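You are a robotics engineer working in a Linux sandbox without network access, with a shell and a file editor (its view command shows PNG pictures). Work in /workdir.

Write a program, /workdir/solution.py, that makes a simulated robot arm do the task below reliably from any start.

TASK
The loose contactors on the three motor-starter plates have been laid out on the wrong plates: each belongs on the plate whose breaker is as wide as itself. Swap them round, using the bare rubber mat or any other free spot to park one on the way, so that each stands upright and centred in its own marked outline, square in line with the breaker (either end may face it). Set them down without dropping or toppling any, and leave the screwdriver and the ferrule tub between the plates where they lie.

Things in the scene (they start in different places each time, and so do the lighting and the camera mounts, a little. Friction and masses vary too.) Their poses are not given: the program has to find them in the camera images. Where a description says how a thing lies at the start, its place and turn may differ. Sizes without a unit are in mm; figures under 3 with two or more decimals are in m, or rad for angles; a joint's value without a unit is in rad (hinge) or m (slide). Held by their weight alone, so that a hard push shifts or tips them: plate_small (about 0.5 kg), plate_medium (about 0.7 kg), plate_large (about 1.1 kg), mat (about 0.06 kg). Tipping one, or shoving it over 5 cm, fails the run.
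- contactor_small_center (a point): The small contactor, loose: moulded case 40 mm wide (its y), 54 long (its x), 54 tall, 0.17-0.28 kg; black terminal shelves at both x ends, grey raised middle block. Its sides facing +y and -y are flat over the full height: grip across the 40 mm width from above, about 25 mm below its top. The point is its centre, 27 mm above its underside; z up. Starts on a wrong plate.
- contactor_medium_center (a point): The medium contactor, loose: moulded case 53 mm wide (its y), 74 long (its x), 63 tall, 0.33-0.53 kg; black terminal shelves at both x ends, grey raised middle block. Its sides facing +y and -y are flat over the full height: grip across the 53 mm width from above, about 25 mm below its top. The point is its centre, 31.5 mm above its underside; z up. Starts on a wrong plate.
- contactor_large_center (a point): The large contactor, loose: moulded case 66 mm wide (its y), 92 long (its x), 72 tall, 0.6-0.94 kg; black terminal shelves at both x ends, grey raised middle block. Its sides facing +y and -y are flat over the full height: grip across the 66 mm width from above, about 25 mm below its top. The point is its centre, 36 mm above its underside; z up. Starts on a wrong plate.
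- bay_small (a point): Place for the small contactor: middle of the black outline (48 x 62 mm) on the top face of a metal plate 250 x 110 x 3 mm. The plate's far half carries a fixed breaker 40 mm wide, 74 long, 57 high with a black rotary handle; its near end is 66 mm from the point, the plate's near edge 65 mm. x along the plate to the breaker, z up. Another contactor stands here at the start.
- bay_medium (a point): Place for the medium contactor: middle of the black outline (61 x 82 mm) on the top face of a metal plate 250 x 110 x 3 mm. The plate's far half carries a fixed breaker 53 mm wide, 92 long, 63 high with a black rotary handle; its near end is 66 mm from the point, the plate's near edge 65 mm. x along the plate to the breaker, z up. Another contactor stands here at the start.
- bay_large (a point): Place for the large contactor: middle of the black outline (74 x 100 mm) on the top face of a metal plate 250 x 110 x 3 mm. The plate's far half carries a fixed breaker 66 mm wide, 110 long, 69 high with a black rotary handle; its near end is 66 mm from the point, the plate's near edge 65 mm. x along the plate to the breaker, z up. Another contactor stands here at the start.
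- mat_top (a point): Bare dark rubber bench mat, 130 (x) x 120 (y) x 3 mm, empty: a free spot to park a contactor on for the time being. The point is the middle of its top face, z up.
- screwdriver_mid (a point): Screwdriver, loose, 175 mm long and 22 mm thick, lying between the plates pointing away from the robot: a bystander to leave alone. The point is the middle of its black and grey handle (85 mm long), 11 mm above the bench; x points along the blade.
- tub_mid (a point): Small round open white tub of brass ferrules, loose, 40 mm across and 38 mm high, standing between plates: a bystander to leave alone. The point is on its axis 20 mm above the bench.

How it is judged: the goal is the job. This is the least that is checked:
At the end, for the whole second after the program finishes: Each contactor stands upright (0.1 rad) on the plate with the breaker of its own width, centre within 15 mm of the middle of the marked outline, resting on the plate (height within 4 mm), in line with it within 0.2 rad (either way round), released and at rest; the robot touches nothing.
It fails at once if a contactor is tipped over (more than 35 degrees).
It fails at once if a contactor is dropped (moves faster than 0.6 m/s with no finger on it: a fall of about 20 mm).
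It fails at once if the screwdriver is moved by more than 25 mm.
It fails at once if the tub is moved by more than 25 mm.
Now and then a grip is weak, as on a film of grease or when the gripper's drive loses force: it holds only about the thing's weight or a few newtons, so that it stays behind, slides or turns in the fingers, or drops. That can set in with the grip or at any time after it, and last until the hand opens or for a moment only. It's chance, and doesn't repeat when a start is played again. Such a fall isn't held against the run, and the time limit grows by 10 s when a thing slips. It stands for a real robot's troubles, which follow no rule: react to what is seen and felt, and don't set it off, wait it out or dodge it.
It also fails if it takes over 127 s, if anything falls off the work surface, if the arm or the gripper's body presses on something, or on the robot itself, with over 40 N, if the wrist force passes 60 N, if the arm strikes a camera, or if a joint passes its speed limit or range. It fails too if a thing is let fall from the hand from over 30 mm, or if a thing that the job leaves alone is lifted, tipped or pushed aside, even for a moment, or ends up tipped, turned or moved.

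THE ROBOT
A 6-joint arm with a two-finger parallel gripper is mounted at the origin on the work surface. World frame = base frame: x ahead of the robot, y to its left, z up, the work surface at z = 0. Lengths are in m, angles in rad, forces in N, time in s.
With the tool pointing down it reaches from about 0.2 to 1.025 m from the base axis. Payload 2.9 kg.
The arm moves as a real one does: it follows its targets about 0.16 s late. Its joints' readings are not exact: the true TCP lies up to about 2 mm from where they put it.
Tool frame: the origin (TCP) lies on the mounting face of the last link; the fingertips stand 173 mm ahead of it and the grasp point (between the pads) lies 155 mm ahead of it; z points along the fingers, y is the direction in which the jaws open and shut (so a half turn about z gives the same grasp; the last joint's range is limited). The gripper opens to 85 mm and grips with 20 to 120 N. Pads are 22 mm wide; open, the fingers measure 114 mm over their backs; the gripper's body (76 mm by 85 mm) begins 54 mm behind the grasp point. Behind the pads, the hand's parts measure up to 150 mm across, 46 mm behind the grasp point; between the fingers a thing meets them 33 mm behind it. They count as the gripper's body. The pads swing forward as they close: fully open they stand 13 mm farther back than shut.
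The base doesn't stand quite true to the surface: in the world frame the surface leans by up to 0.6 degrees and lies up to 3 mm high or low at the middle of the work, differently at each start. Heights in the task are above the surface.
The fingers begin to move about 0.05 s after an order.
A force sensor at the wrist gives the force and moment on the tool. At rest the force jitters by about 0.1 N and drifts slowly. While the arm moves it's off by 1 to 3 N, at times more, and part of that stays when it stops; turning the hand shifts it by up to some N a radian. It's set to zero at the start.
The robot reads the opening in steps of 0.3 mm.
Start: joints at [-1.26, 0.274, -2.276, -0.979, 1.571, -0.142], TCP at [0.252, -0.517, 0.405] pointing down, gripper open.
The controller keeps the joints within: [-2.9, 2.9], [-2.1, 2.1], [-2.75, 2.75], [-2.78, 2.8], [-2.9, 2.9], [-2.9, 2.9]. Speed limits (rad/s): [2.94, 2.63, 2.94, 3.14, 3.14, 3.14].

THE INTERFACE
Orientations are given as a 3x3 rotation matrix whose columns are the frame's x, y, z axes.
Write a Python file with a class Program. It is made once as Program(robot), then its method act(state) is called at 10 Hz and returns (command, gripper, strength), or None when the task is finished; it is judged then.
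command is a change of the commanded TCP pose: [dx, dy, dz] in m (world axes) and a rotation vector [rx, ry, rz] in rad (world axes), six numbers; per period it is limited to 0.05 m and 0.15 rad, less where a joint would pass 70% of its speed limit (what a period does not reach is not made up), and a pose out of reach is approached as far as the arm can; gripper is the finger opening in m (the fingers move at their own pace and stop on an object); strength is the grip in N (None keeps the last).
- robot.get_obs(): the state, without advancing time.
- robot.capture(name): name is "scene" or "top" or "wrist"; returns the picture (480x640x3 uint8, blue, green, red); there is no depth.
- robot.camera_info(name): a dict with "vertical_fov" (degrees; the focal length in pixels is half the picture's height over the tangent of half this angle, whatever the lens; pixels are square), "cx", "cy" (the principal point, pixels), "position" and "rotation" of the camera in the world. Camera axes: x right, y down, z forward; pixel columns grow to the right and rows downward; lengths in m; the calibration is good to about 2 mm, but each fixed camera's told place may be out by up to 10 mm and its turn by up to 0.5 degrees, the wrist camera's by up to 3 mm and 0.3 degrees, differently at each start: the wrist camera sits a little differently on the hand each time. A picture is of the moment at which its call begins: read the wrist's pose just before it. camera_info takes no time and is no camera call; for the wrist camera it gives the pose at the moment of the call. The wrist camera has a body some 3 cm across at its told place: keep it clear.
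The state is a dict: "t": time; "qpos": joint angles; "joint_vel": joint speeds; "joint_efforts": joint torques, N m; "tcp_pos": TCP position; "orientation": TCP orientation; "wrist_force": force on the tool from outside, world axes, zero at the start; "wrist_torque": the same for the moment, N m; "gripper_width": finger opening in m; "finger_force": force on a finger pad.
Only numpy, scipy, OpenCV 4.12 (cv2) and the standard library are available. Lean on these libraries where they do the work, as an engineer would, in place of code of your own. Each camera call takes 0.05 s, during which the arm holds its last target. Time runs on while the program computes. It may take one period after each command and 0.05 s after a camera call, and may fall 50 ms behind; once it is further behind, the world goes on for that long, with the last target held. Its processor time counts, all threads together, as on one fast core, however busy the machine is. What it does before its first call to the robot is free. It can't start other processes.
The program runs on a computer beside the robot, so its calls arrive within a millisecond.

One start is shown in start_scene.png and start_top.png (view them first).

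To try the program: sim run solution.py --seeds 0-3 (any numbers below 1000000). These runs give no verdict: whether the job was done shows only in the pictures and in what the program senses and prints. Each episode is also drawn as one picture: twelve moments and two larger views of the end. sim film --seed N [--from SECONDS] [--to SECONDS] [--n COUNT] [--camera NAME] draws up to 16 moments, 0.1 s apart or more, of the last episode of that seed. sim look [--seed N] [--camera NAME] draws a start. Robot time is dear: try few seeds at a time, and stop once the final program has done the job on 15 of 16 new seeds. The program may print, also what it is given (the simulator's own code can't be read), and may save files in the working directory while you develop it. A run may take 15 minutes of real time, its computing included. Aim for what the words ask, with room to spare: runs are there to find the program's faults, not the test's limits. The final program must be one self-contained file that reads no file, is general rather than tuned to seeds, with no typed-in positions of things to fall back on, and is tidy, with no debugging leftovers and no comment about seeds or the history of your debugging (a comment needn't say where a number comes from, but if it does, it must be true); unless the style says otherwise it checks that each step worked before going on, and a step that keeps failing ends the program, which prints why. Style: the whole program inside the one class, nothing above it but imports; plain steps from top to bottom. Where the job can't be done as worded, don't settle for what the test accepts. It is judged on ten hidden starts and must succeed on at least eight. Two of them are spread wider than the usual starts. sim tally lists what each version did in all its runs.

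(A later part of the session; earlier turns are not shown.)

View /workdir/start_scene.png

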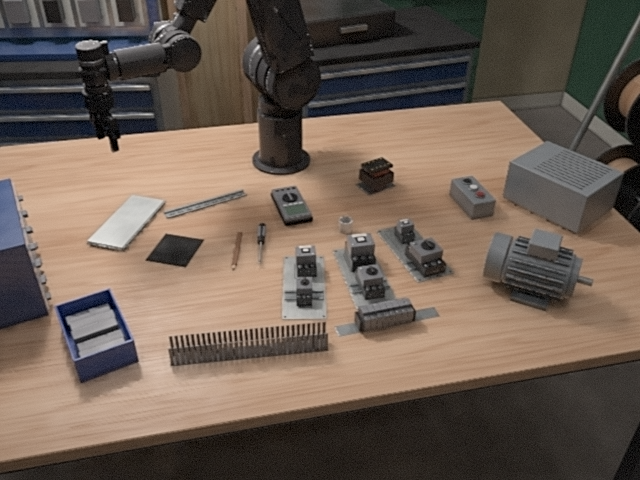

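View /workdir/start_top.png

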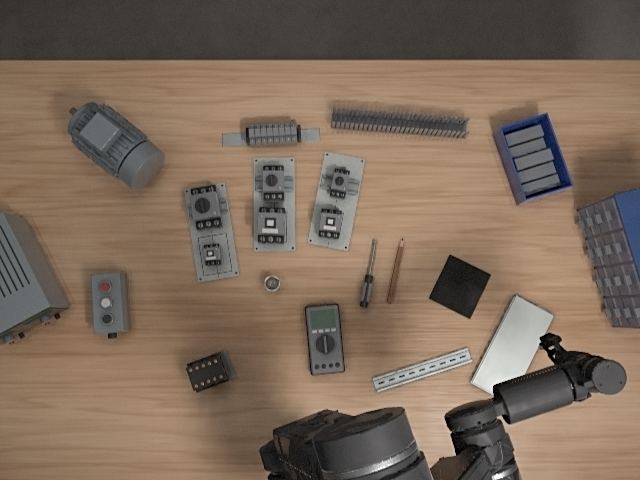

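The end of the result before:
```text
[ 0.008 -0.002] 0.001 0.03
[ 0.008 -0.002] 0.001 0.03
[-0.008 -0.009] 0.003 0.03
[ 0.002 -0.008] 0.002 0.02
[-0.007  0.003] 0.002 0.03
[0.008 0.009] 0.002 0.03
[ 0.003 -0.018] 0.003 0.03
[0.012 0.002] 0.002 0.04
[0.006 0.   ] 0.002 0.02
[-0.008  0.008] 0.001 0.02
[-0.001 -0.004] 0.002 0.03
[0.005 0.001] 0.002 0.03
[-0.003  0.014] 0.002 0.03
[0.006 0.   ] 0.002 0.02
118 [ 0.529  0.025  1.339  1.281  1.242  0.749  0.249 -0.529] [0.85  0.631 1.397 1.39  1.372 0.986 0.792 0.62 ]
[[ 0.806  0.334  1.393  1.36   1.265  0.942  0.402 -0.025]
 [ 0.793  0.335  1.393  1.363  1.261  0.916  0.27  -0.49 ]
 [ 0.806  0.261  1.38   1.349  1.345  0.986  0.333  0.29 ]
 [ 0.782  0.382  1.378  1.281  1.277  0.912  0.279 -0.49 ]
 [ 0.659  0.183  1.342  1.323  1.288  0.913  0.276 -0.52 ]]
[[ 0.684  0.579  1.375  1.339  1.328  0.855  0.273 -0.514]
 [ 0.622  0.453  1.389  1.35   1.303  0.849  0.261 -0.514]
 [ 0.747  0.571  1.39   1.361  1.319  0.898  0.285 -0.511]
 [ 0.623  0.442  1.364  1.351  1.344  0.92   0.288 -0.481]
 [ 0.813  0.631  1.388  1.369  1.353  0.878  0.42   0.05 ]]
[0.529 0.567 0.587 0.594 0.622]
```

```bash
cd /workdir; sim run solution.py --seeds 5011-5011; sim run solution.py --seeds 7000-7003; sim run solution.py --seeds 7004-7007
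```

```text
seed 5011: ran (85.15 s, 2.2 s of it while the program computed)
  peaks (forces smoothed over 0.04 s; joint_speed as a share of its limit): {'wrist_N': 26.67, 'joint_speed': 0.48}
  printed:
    The grip on the small contactor is not firm
    All three contactors stand in their outlines after 83.7 s
seed 5011 drawn, picture: /workdir/pics/film_37_5011.png
1 run
seed 7000: ran (85.95 s, 1.95 s of it while the program computed)
  peaks (forces smoothed over 0.04 s; joint_speed as a share of its limit): {'wrist_N': 20.2, 'joint_speed': 0.46}
  printed:
    All three contactors stand in their outlines after 84.5 s
seed 7001: ran (83.34 s, 2.19 s of it while the program computed)
  peaks (forces smoothed over 0.04 s; joint_speed as a share of its limit): {'wrist_N': 22.98, 'joint_speed': 0.43}
  printed:
    The grip on the small contactor is not firm
    All three contactors stand in their outlines after 81.9 s
seed 7002: ran (73.59 s, 1.99 s of it while the program computed)
  peaks (forces smoothed over 0.04 s; joint_speed as a share of its limit): {'wrist_N': 27.54, 'joint_speed': 0.31}
  printed:
    All three contactors stand in their outlines after 72.1 s
seed 7003: ran (72.45 s, 1.95 s of it while the program computed)
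  peaks (forces smoothed over 0.04 s; joint_speed as a share of its limit): {'wrist_N': 23.13, 'joint_speed': 0.33}
  printed:
    All three contactors stand in their outlines after 71.0 s
seed 7000 drawn, picture: /workdir/pics/film_41_7000.png
seed 7001 drawn, picture: /workdir/pics/film_41_7001.png
seed 7002 drawn, picture: /workdir/pics/film_41_7002.png
seed 7003 drawn, picture: /workdir/pics/film_41_7003.png
4 run
seed 7004: ran (88.84 s, 2.19 s of it while the program computed)
  peaks (forces smoothed over 0.04 s; joint_speed as a share of its limit): {'wrist_N': 26.21, 'joint_speed': 0.33}
  printed:
    The grip on the small contactor is not firm
    All three contactors stand in their outlines after 87.4 s
seed 7005: ran (69.19 s, 1.99 s of it while the program computed)
  peaks (forces smoothed over 0.04 s; joint_speed as a share of its limit): {'wrist_N': 20.86, 'joint_speed': 0.31}
  printed:
    All three contactors stand in their outlines after 67.7 s
seed 7006: ran (82.25 s, 2.2 s of it while the program computed)
  peaks (forces smoothed over 0.04 s; joint_speed as a share of its limit): {'wrist_N': 25.39, 'joint_speed': 0.3}
  printed:
    The grip on the medium contactor is not firm
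    All three contactors stand in their outlines after 80.8 s
seed 7007: ran (95.91 s, 2.41 s of it while the program computed)
  peaks (forces smoothed over 0.04 s; joint_speed as a share of its limit): {'wrist_N': 20.39, 'joint_speed': 0.48}
  printed:
    The grip on the medium contactor is not firm
    The grip on the small contactor is not firm
    All three contactors stand in their outlines after 94.5 s
seed 7004 drawn, picture: /workdir/pics/film_45_7004.png
seed 7005 drawn, picture: /workdir/pics/film_45_7005.png
seed 7006 drawn, picture: /workdir/pics/film_45_7006.png
seed 7007 drawn, picture: /workdir/pics/film_45_7007.png
4 run
```

```bash
cd /workdir; sim run solution.py --seeds 7008-7011; sim run solution.py --seeds 7012-7015; python3 -c "
import cv2,numpy as np,glob
g=[glob.glob(f'pics/film_*_{s}.png') for s in range(7000,7016)];print([len(x) for x in g])
im=[cv2.imread(x[0])[675:] if x else np.zeros((450,1200,3),np.uint8) for x in g]
for k in (0,1): cv2.imwrite(f'e{k}.png',cv2.resize(np.vstack([np.hstack(im[i:i+2]) for i in range(8*k,8*k+8,2)]),None,fx=.83,fy=.83,interpolation=cv2.INTER_AREA))"; sim tally
```

View /workdir/e0.png

View /workdir/e1.png

```text
seed 7008: ran (77.18 s, 1.98 s of it while the program computed)
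  peaks (forces smoothed over 0.04 s; joint_speed as a share of its limit): {'wrist_N': 25.32, 'joint_speed': 0.45}
  printed:
    All three contactors stand in their outlines after 75.7 s
seed 7009: ran (75.9 s, 2.0 s of it while the program computed)
  peaks (forces smoothed over 0.04 s; joint_speed as a share of its limit): {'wrist_N': 23.12, 'joint_speed': 0.46}
  printed:
    All three contactors stand in their outlines after 74.4 s
seed 7010: ran (74.63 s, 1.93 s of it while the program computed)
  peaks (forces smoothed over 0.04 s; joint_speed as a share of its limit): {'wrist_N': 22.66, 'joint_speed': 0.48}
  printed:
    All three contactors stand in their outlines after 73.2 s
seed 7011: ran (74.49 s, 1.99 s of it while the program computed)
  peaks (forces smoothed over 0.04 s; joint_speed as a share of its limit): {'wrist_N': 28.54, 'joint_speed': 0.36}
  printed:
    All three contactors stand in their outlines after 73.0 s
seed 7008 drawn, picture: /workdir/pics/film_49_7008.png
seed 7009 drawn, picture: /workdir/pics/film_49_7009.png
seed 7010 drawn, picture: /workdir/pics/film_49_7010.png
seed 7011 drawn, picture: /workdir/pics/film_49_7011.png
4 run
seed 7012: ran (100.54 s, 2.44 s of it while the program computed)
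  peaks (forces smoothed over 0.04 s; joint_speed as a share of its limit): {'wrist_N': 22.3, 'joint_speed': 0.33}
  printed:
    The large contactor slipped on lifting
    The large contactor slipped on lifting
    All three contactors stand in their outlines after 99.1 s
seed 7013: ran (74.48 s, 1.97 s of it while the program computed)
  peaks (forces smoothed over 0.04 s; joint_speed as a share of its limit): {'wrist_N': 22.84, 'joint_speed': 0.37}
  printed:
    All three contactors stand in their outlines after 73.0 s
seed 7014: ran (82.88 s, 2.12 s of it while the program computed)
  peaks (forces smoothed over 0.04 s; joint_speed as a share of its limit): {'wrist_N': 23.88, 'joint_speed': 0.45}
  printed:
    The grip on the small contactor is not firm
    All three contactors stand in their outlines after 81.4 s
seed 7015: ran (73.14 s, 1.94 s of it while the program computed)
  peaks (forces smoothed over 0.04 s; joint_speed as a share of its limit): {'wrist_N': 24.98, 'joint_speed': 0.35}
  printed:
    All three contactors stand in their outlines after 71.7 s
seed 7012 drawn, picture: /workdir/pics/film_53_7012.png
seed 7013 drawn, picture: /workdir/pics/film_53_7013.png
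seed 7014 drawn, picture: /workdir/pics/film_53_7014.png
seed 7015 drawn, picture: /workdir/pics/film_53_7015.png
4 run
[1, 1, 1, 1, 1, 1, 1, 1, 1, 1, 1, 1, 1, 1, 1, 1]
version 1, probe.py: 1 runs, on seeds 0; peak wrist force 0 N, highest fall 0 mm, largest shift of a thing to be left alone 0 mm
version 2, probe.py: 4 runs, on seeds 12-14,34; peak wrist force 2 N, highest fall 0 mm, largest shift of a thing to be left alone 0 mm
version 3, dbg.py: 1 runs, on seeds 4; peak wrist force 8 N, highest fall 0 mm, largest shift of a thing to be left alone 0 mm
version 4, dbg.py: 2 runs, on seeds 4,19; peak wrist force 58 N, highest fall 0 mm, largest shift of a thing to be left alone 0 mm
version 5, dbg.py: 4 runs, on seeds 200-203; peak wrist force 31 N, highest fall 0 mm, largest shift of a thing to be left alone 0 mm
version 6, dbg.py: 6 runs, on seeds 204-209; peak wrist force 34 N, highest fall 0 mm, largest shift of a thing to be left alone 0 mm
version 7, drop.py: 1 runs, on seeds 206; peak wrist force 22 N, highest fall 27 mm, largest shift of a thing to be left alone 0 mm
version 8, solution.py: 16 runs, on seeds 5000-5015; peak wrist force 36 N, highest fall 5 mm, largest shift of a thing to be left alone 0 mm
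version 9, probe.py: 1 runs, on seeds 5011; peak wrist force 0 N, highest fall 0 mm, largest shift of a thing to be left alone 0 mm
version 10, solution.py as it stands: 17 runs, on seeds 5011,7000-7015; peak wrist force 28 N, highest fall 0 mm, largest shift of a thing to be left alone 0 mm
```

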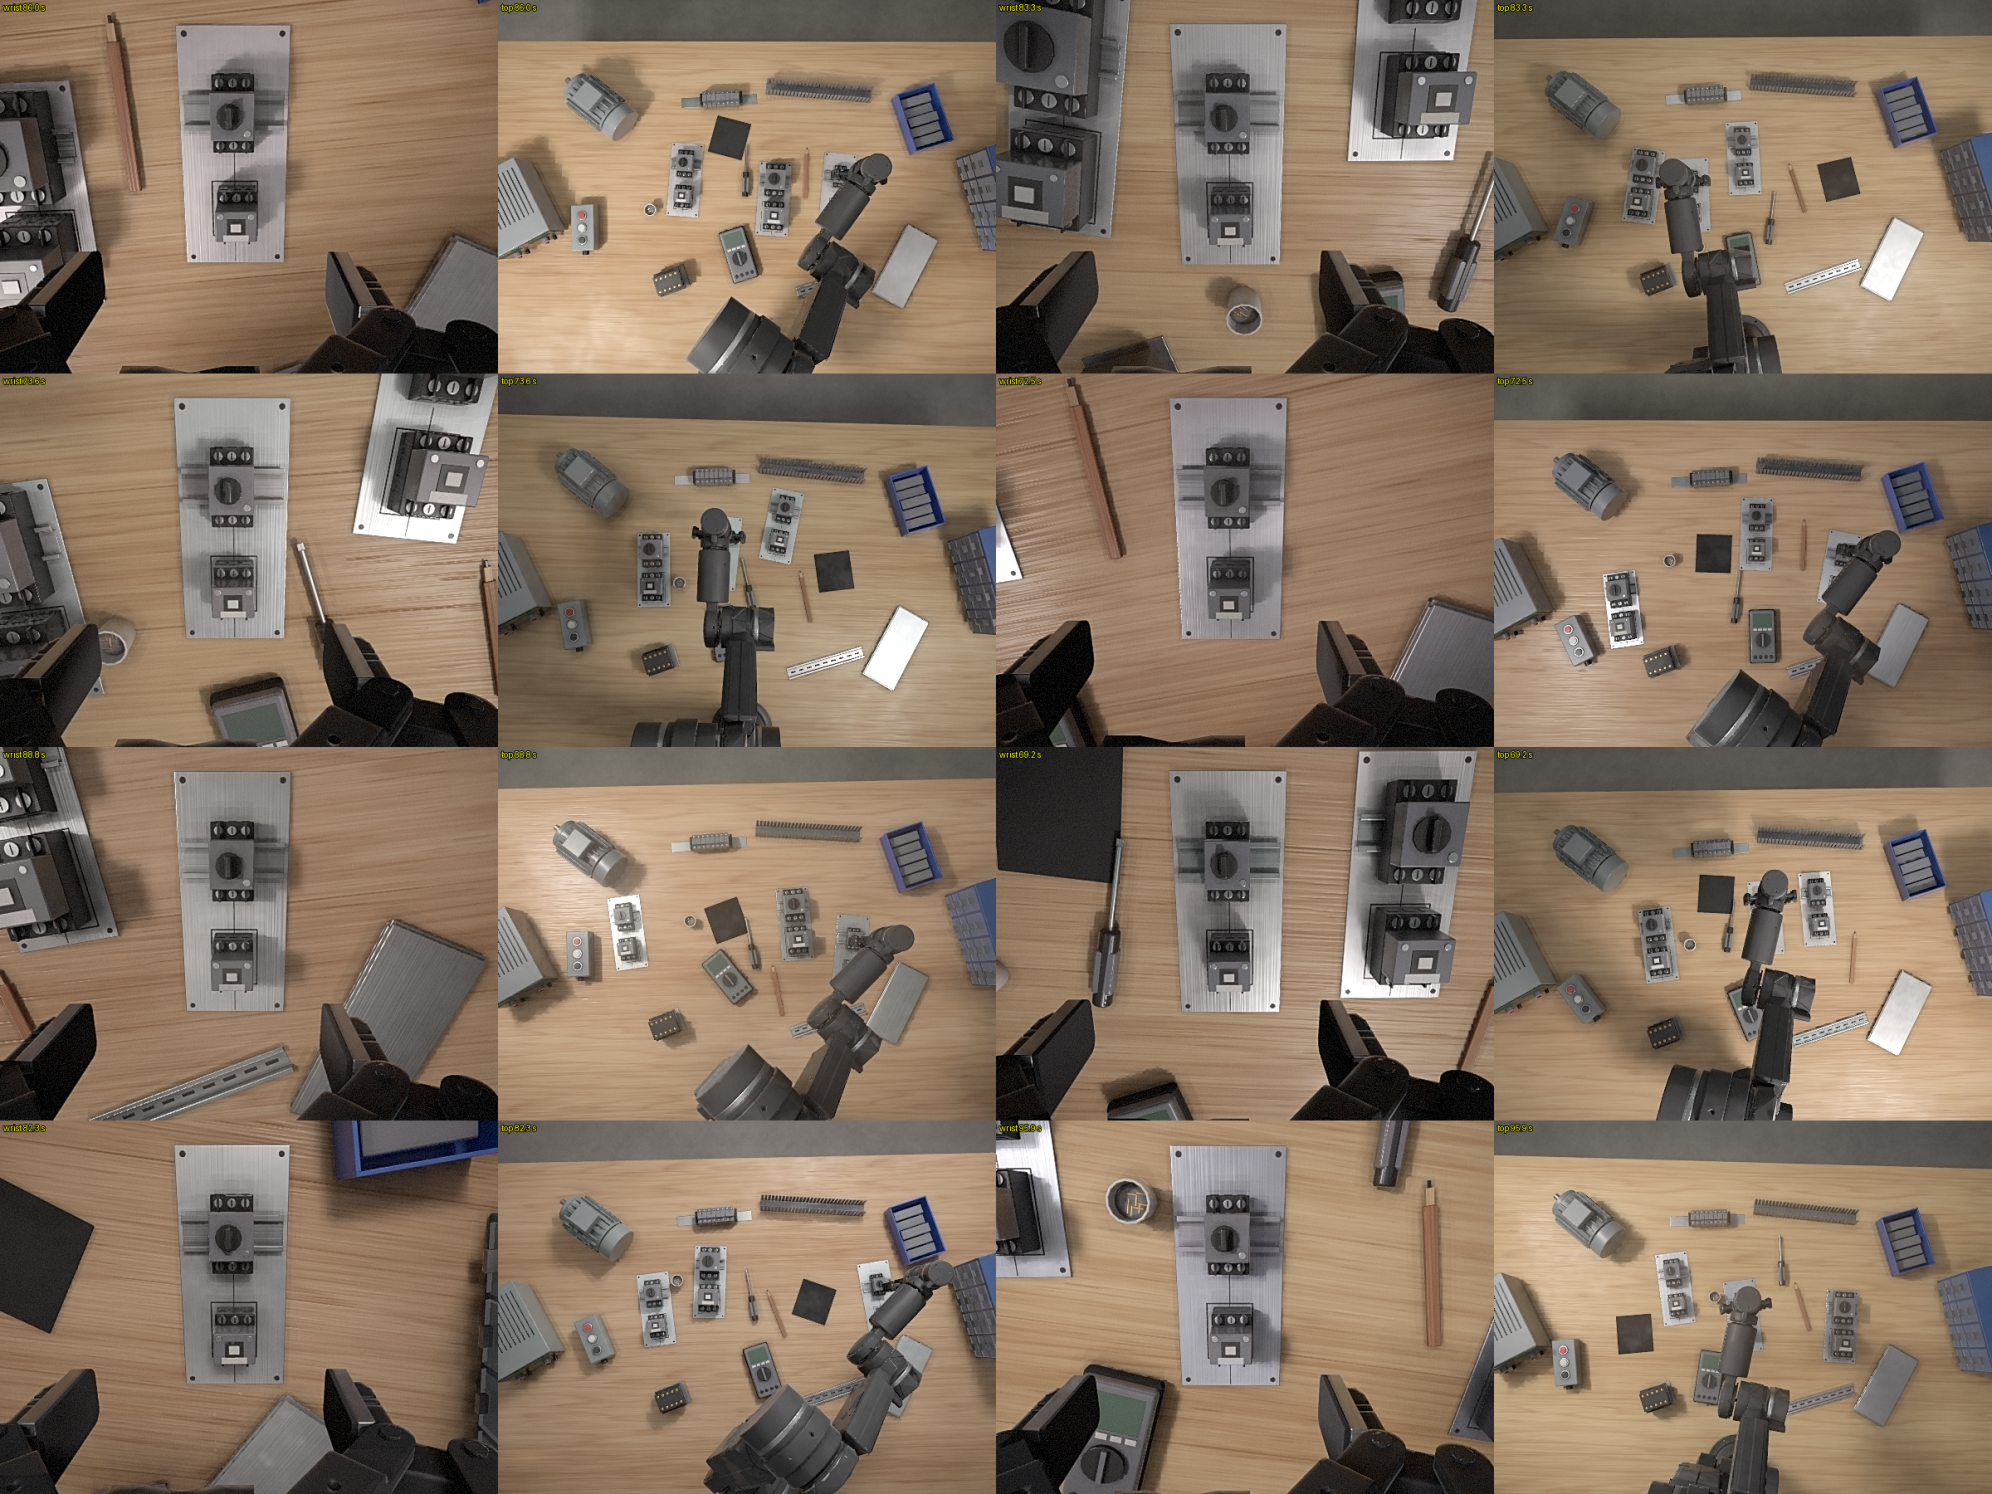

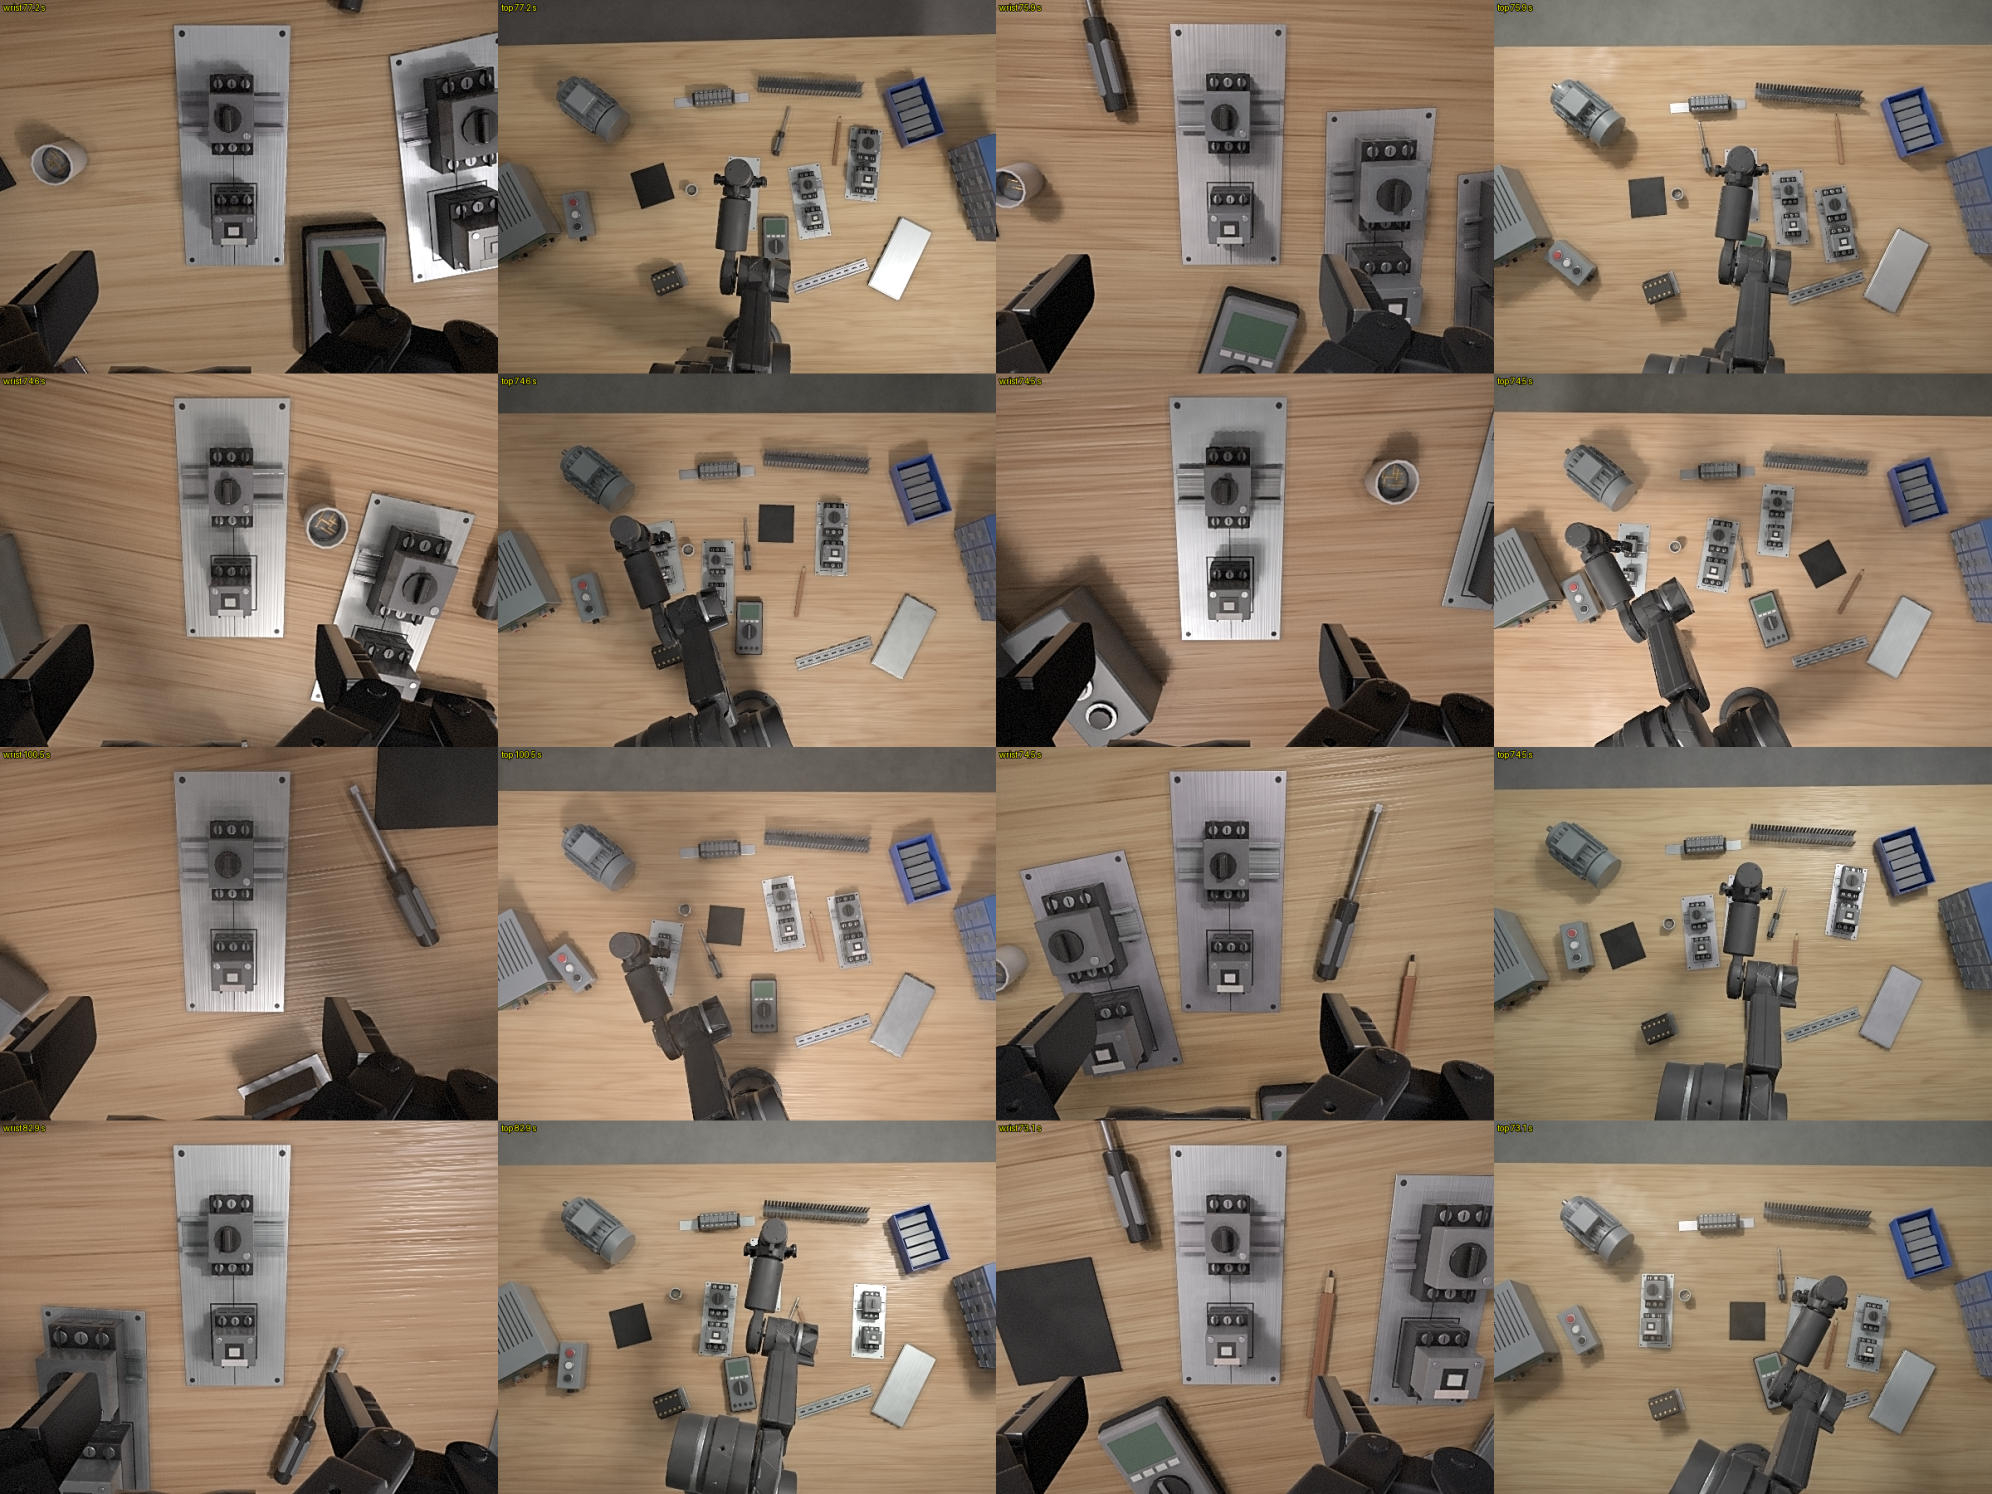

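```bash
cd /workdir; sed -n '300,$p' solution.py | grep -n '#\|"""' ; grep -nE 'seed|pickle|open\(|imwrite' solution.py; mkdir -p dev; mv d tops *.png probe.py top.py t2.py w.py w2.py o?.py off*.py mk.py dbg.py drop.py tr.py rt.py fk.py dev/; mv dev/start_*.png .; ls
```

```text
2:        # Cheapest path on a coarser grid.
21:        # Rise well before each obstacle and round off the corners.
28:    # ---------------------------------------------------------------- seeing
35:        """Make the bench map from the overhead picture; returns the rough poses of the plates."""
46:        # The mat is a dark, even square; a plate is a grey oblong with much detail on it.
58:        """The best (score, pose) pairs for an oblong that fills mask and has a clear rim."""
62:            # The rim stands off a little, as glare makes bright metal look larger than it is.
77:        """Look at a plate with the wrist camera; returns the view and the plate's measured pose."""
87:        """Fit the plate's outline to where metal meets wood; also returns the share of it that fits."""
90:        # The ends are sampled by the corners only, as the contactor and the breaker hide their middles.
116:        """How well each size of breaker, by its black shelves and handle, matches the plate's far half."""
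123:            for row in (-0.3, 0.0, 0.3):    # bright terminal screws
130:        """Score and pose of an upright contactor within reach of guess, from the marks on its top."""
139:            marks[(np.abs(u) < 0.16) & (v < 0.215)] = 0.23                              # black frame
140:            marks[(np.abs(u) < 0.078) & (v < 0.123)] = 0.8                              # white button
141:            marks[(np.abs(u + 0.203) < 0.063) & (v < 0.305)] = 0.72                     # white label
142:            marks[np.hypot((u - 0.21) * length, (v - 0.36) * width) < 0.003] = 0.75     # rivets
147:        """Best correlation, and its pose, of a level pattern (rows along x) near a pose."""
160:            patch[::2, ::2] += 5    # dither: correlation is undefined on a blank area
168:        """The wrist picture, and the box in it that a well-held contactor's front terminal shelf fills."""
177:        """How far, at most, the contactor has slid in the hand since the picture taken on grasping it."""
184:        return 0.001 * np.hypot(place[0] - x, place[1] - y)     # a pixel is a slide of 1 mm or less
188:        """Warmth of colour relative to the bench, which fills most of a picture: about 1 on wood, 0 on grey."""
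192:    # ---------------------------------------------------------------- moving and feeling
202:        """Where the hand is when it holds a contactor that has the given pose."""
203:        depth = self.GRIP_DEPTH - 0.02 * self.lean      # leaning brings the palm nearer to the case
207:        """One period's command, which sends the hand to pose."""
219:        """Swing round the base, at looking height, to above a pose."""
229:        """Go smoothly through poses; tells whether the end was reached before stop() came true."""
247:            self.take_tcp_as_read()     # the controller dropped part of a command: send the rest again
251:        """Take back what the arm has not yet done of its commands."""
277:    # ---------------------------------------------------------------- geometry
281:        """The angle within a quarter turn of zero that is the same but for half turns."""
286:        """World positions of (along, across) points in the level plane of a pose."""
296:        """Along, across and turn of a pose as seen from another."""
300:        """The cells of the bench map under an oblong."""
304:        """A turned oblong with soft edges, as a filter kernel for the bench map."""
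318:        """World points at height z that show at the given pixels."""
dev
pics
solution.py
start_scene.png
start_top.png
```

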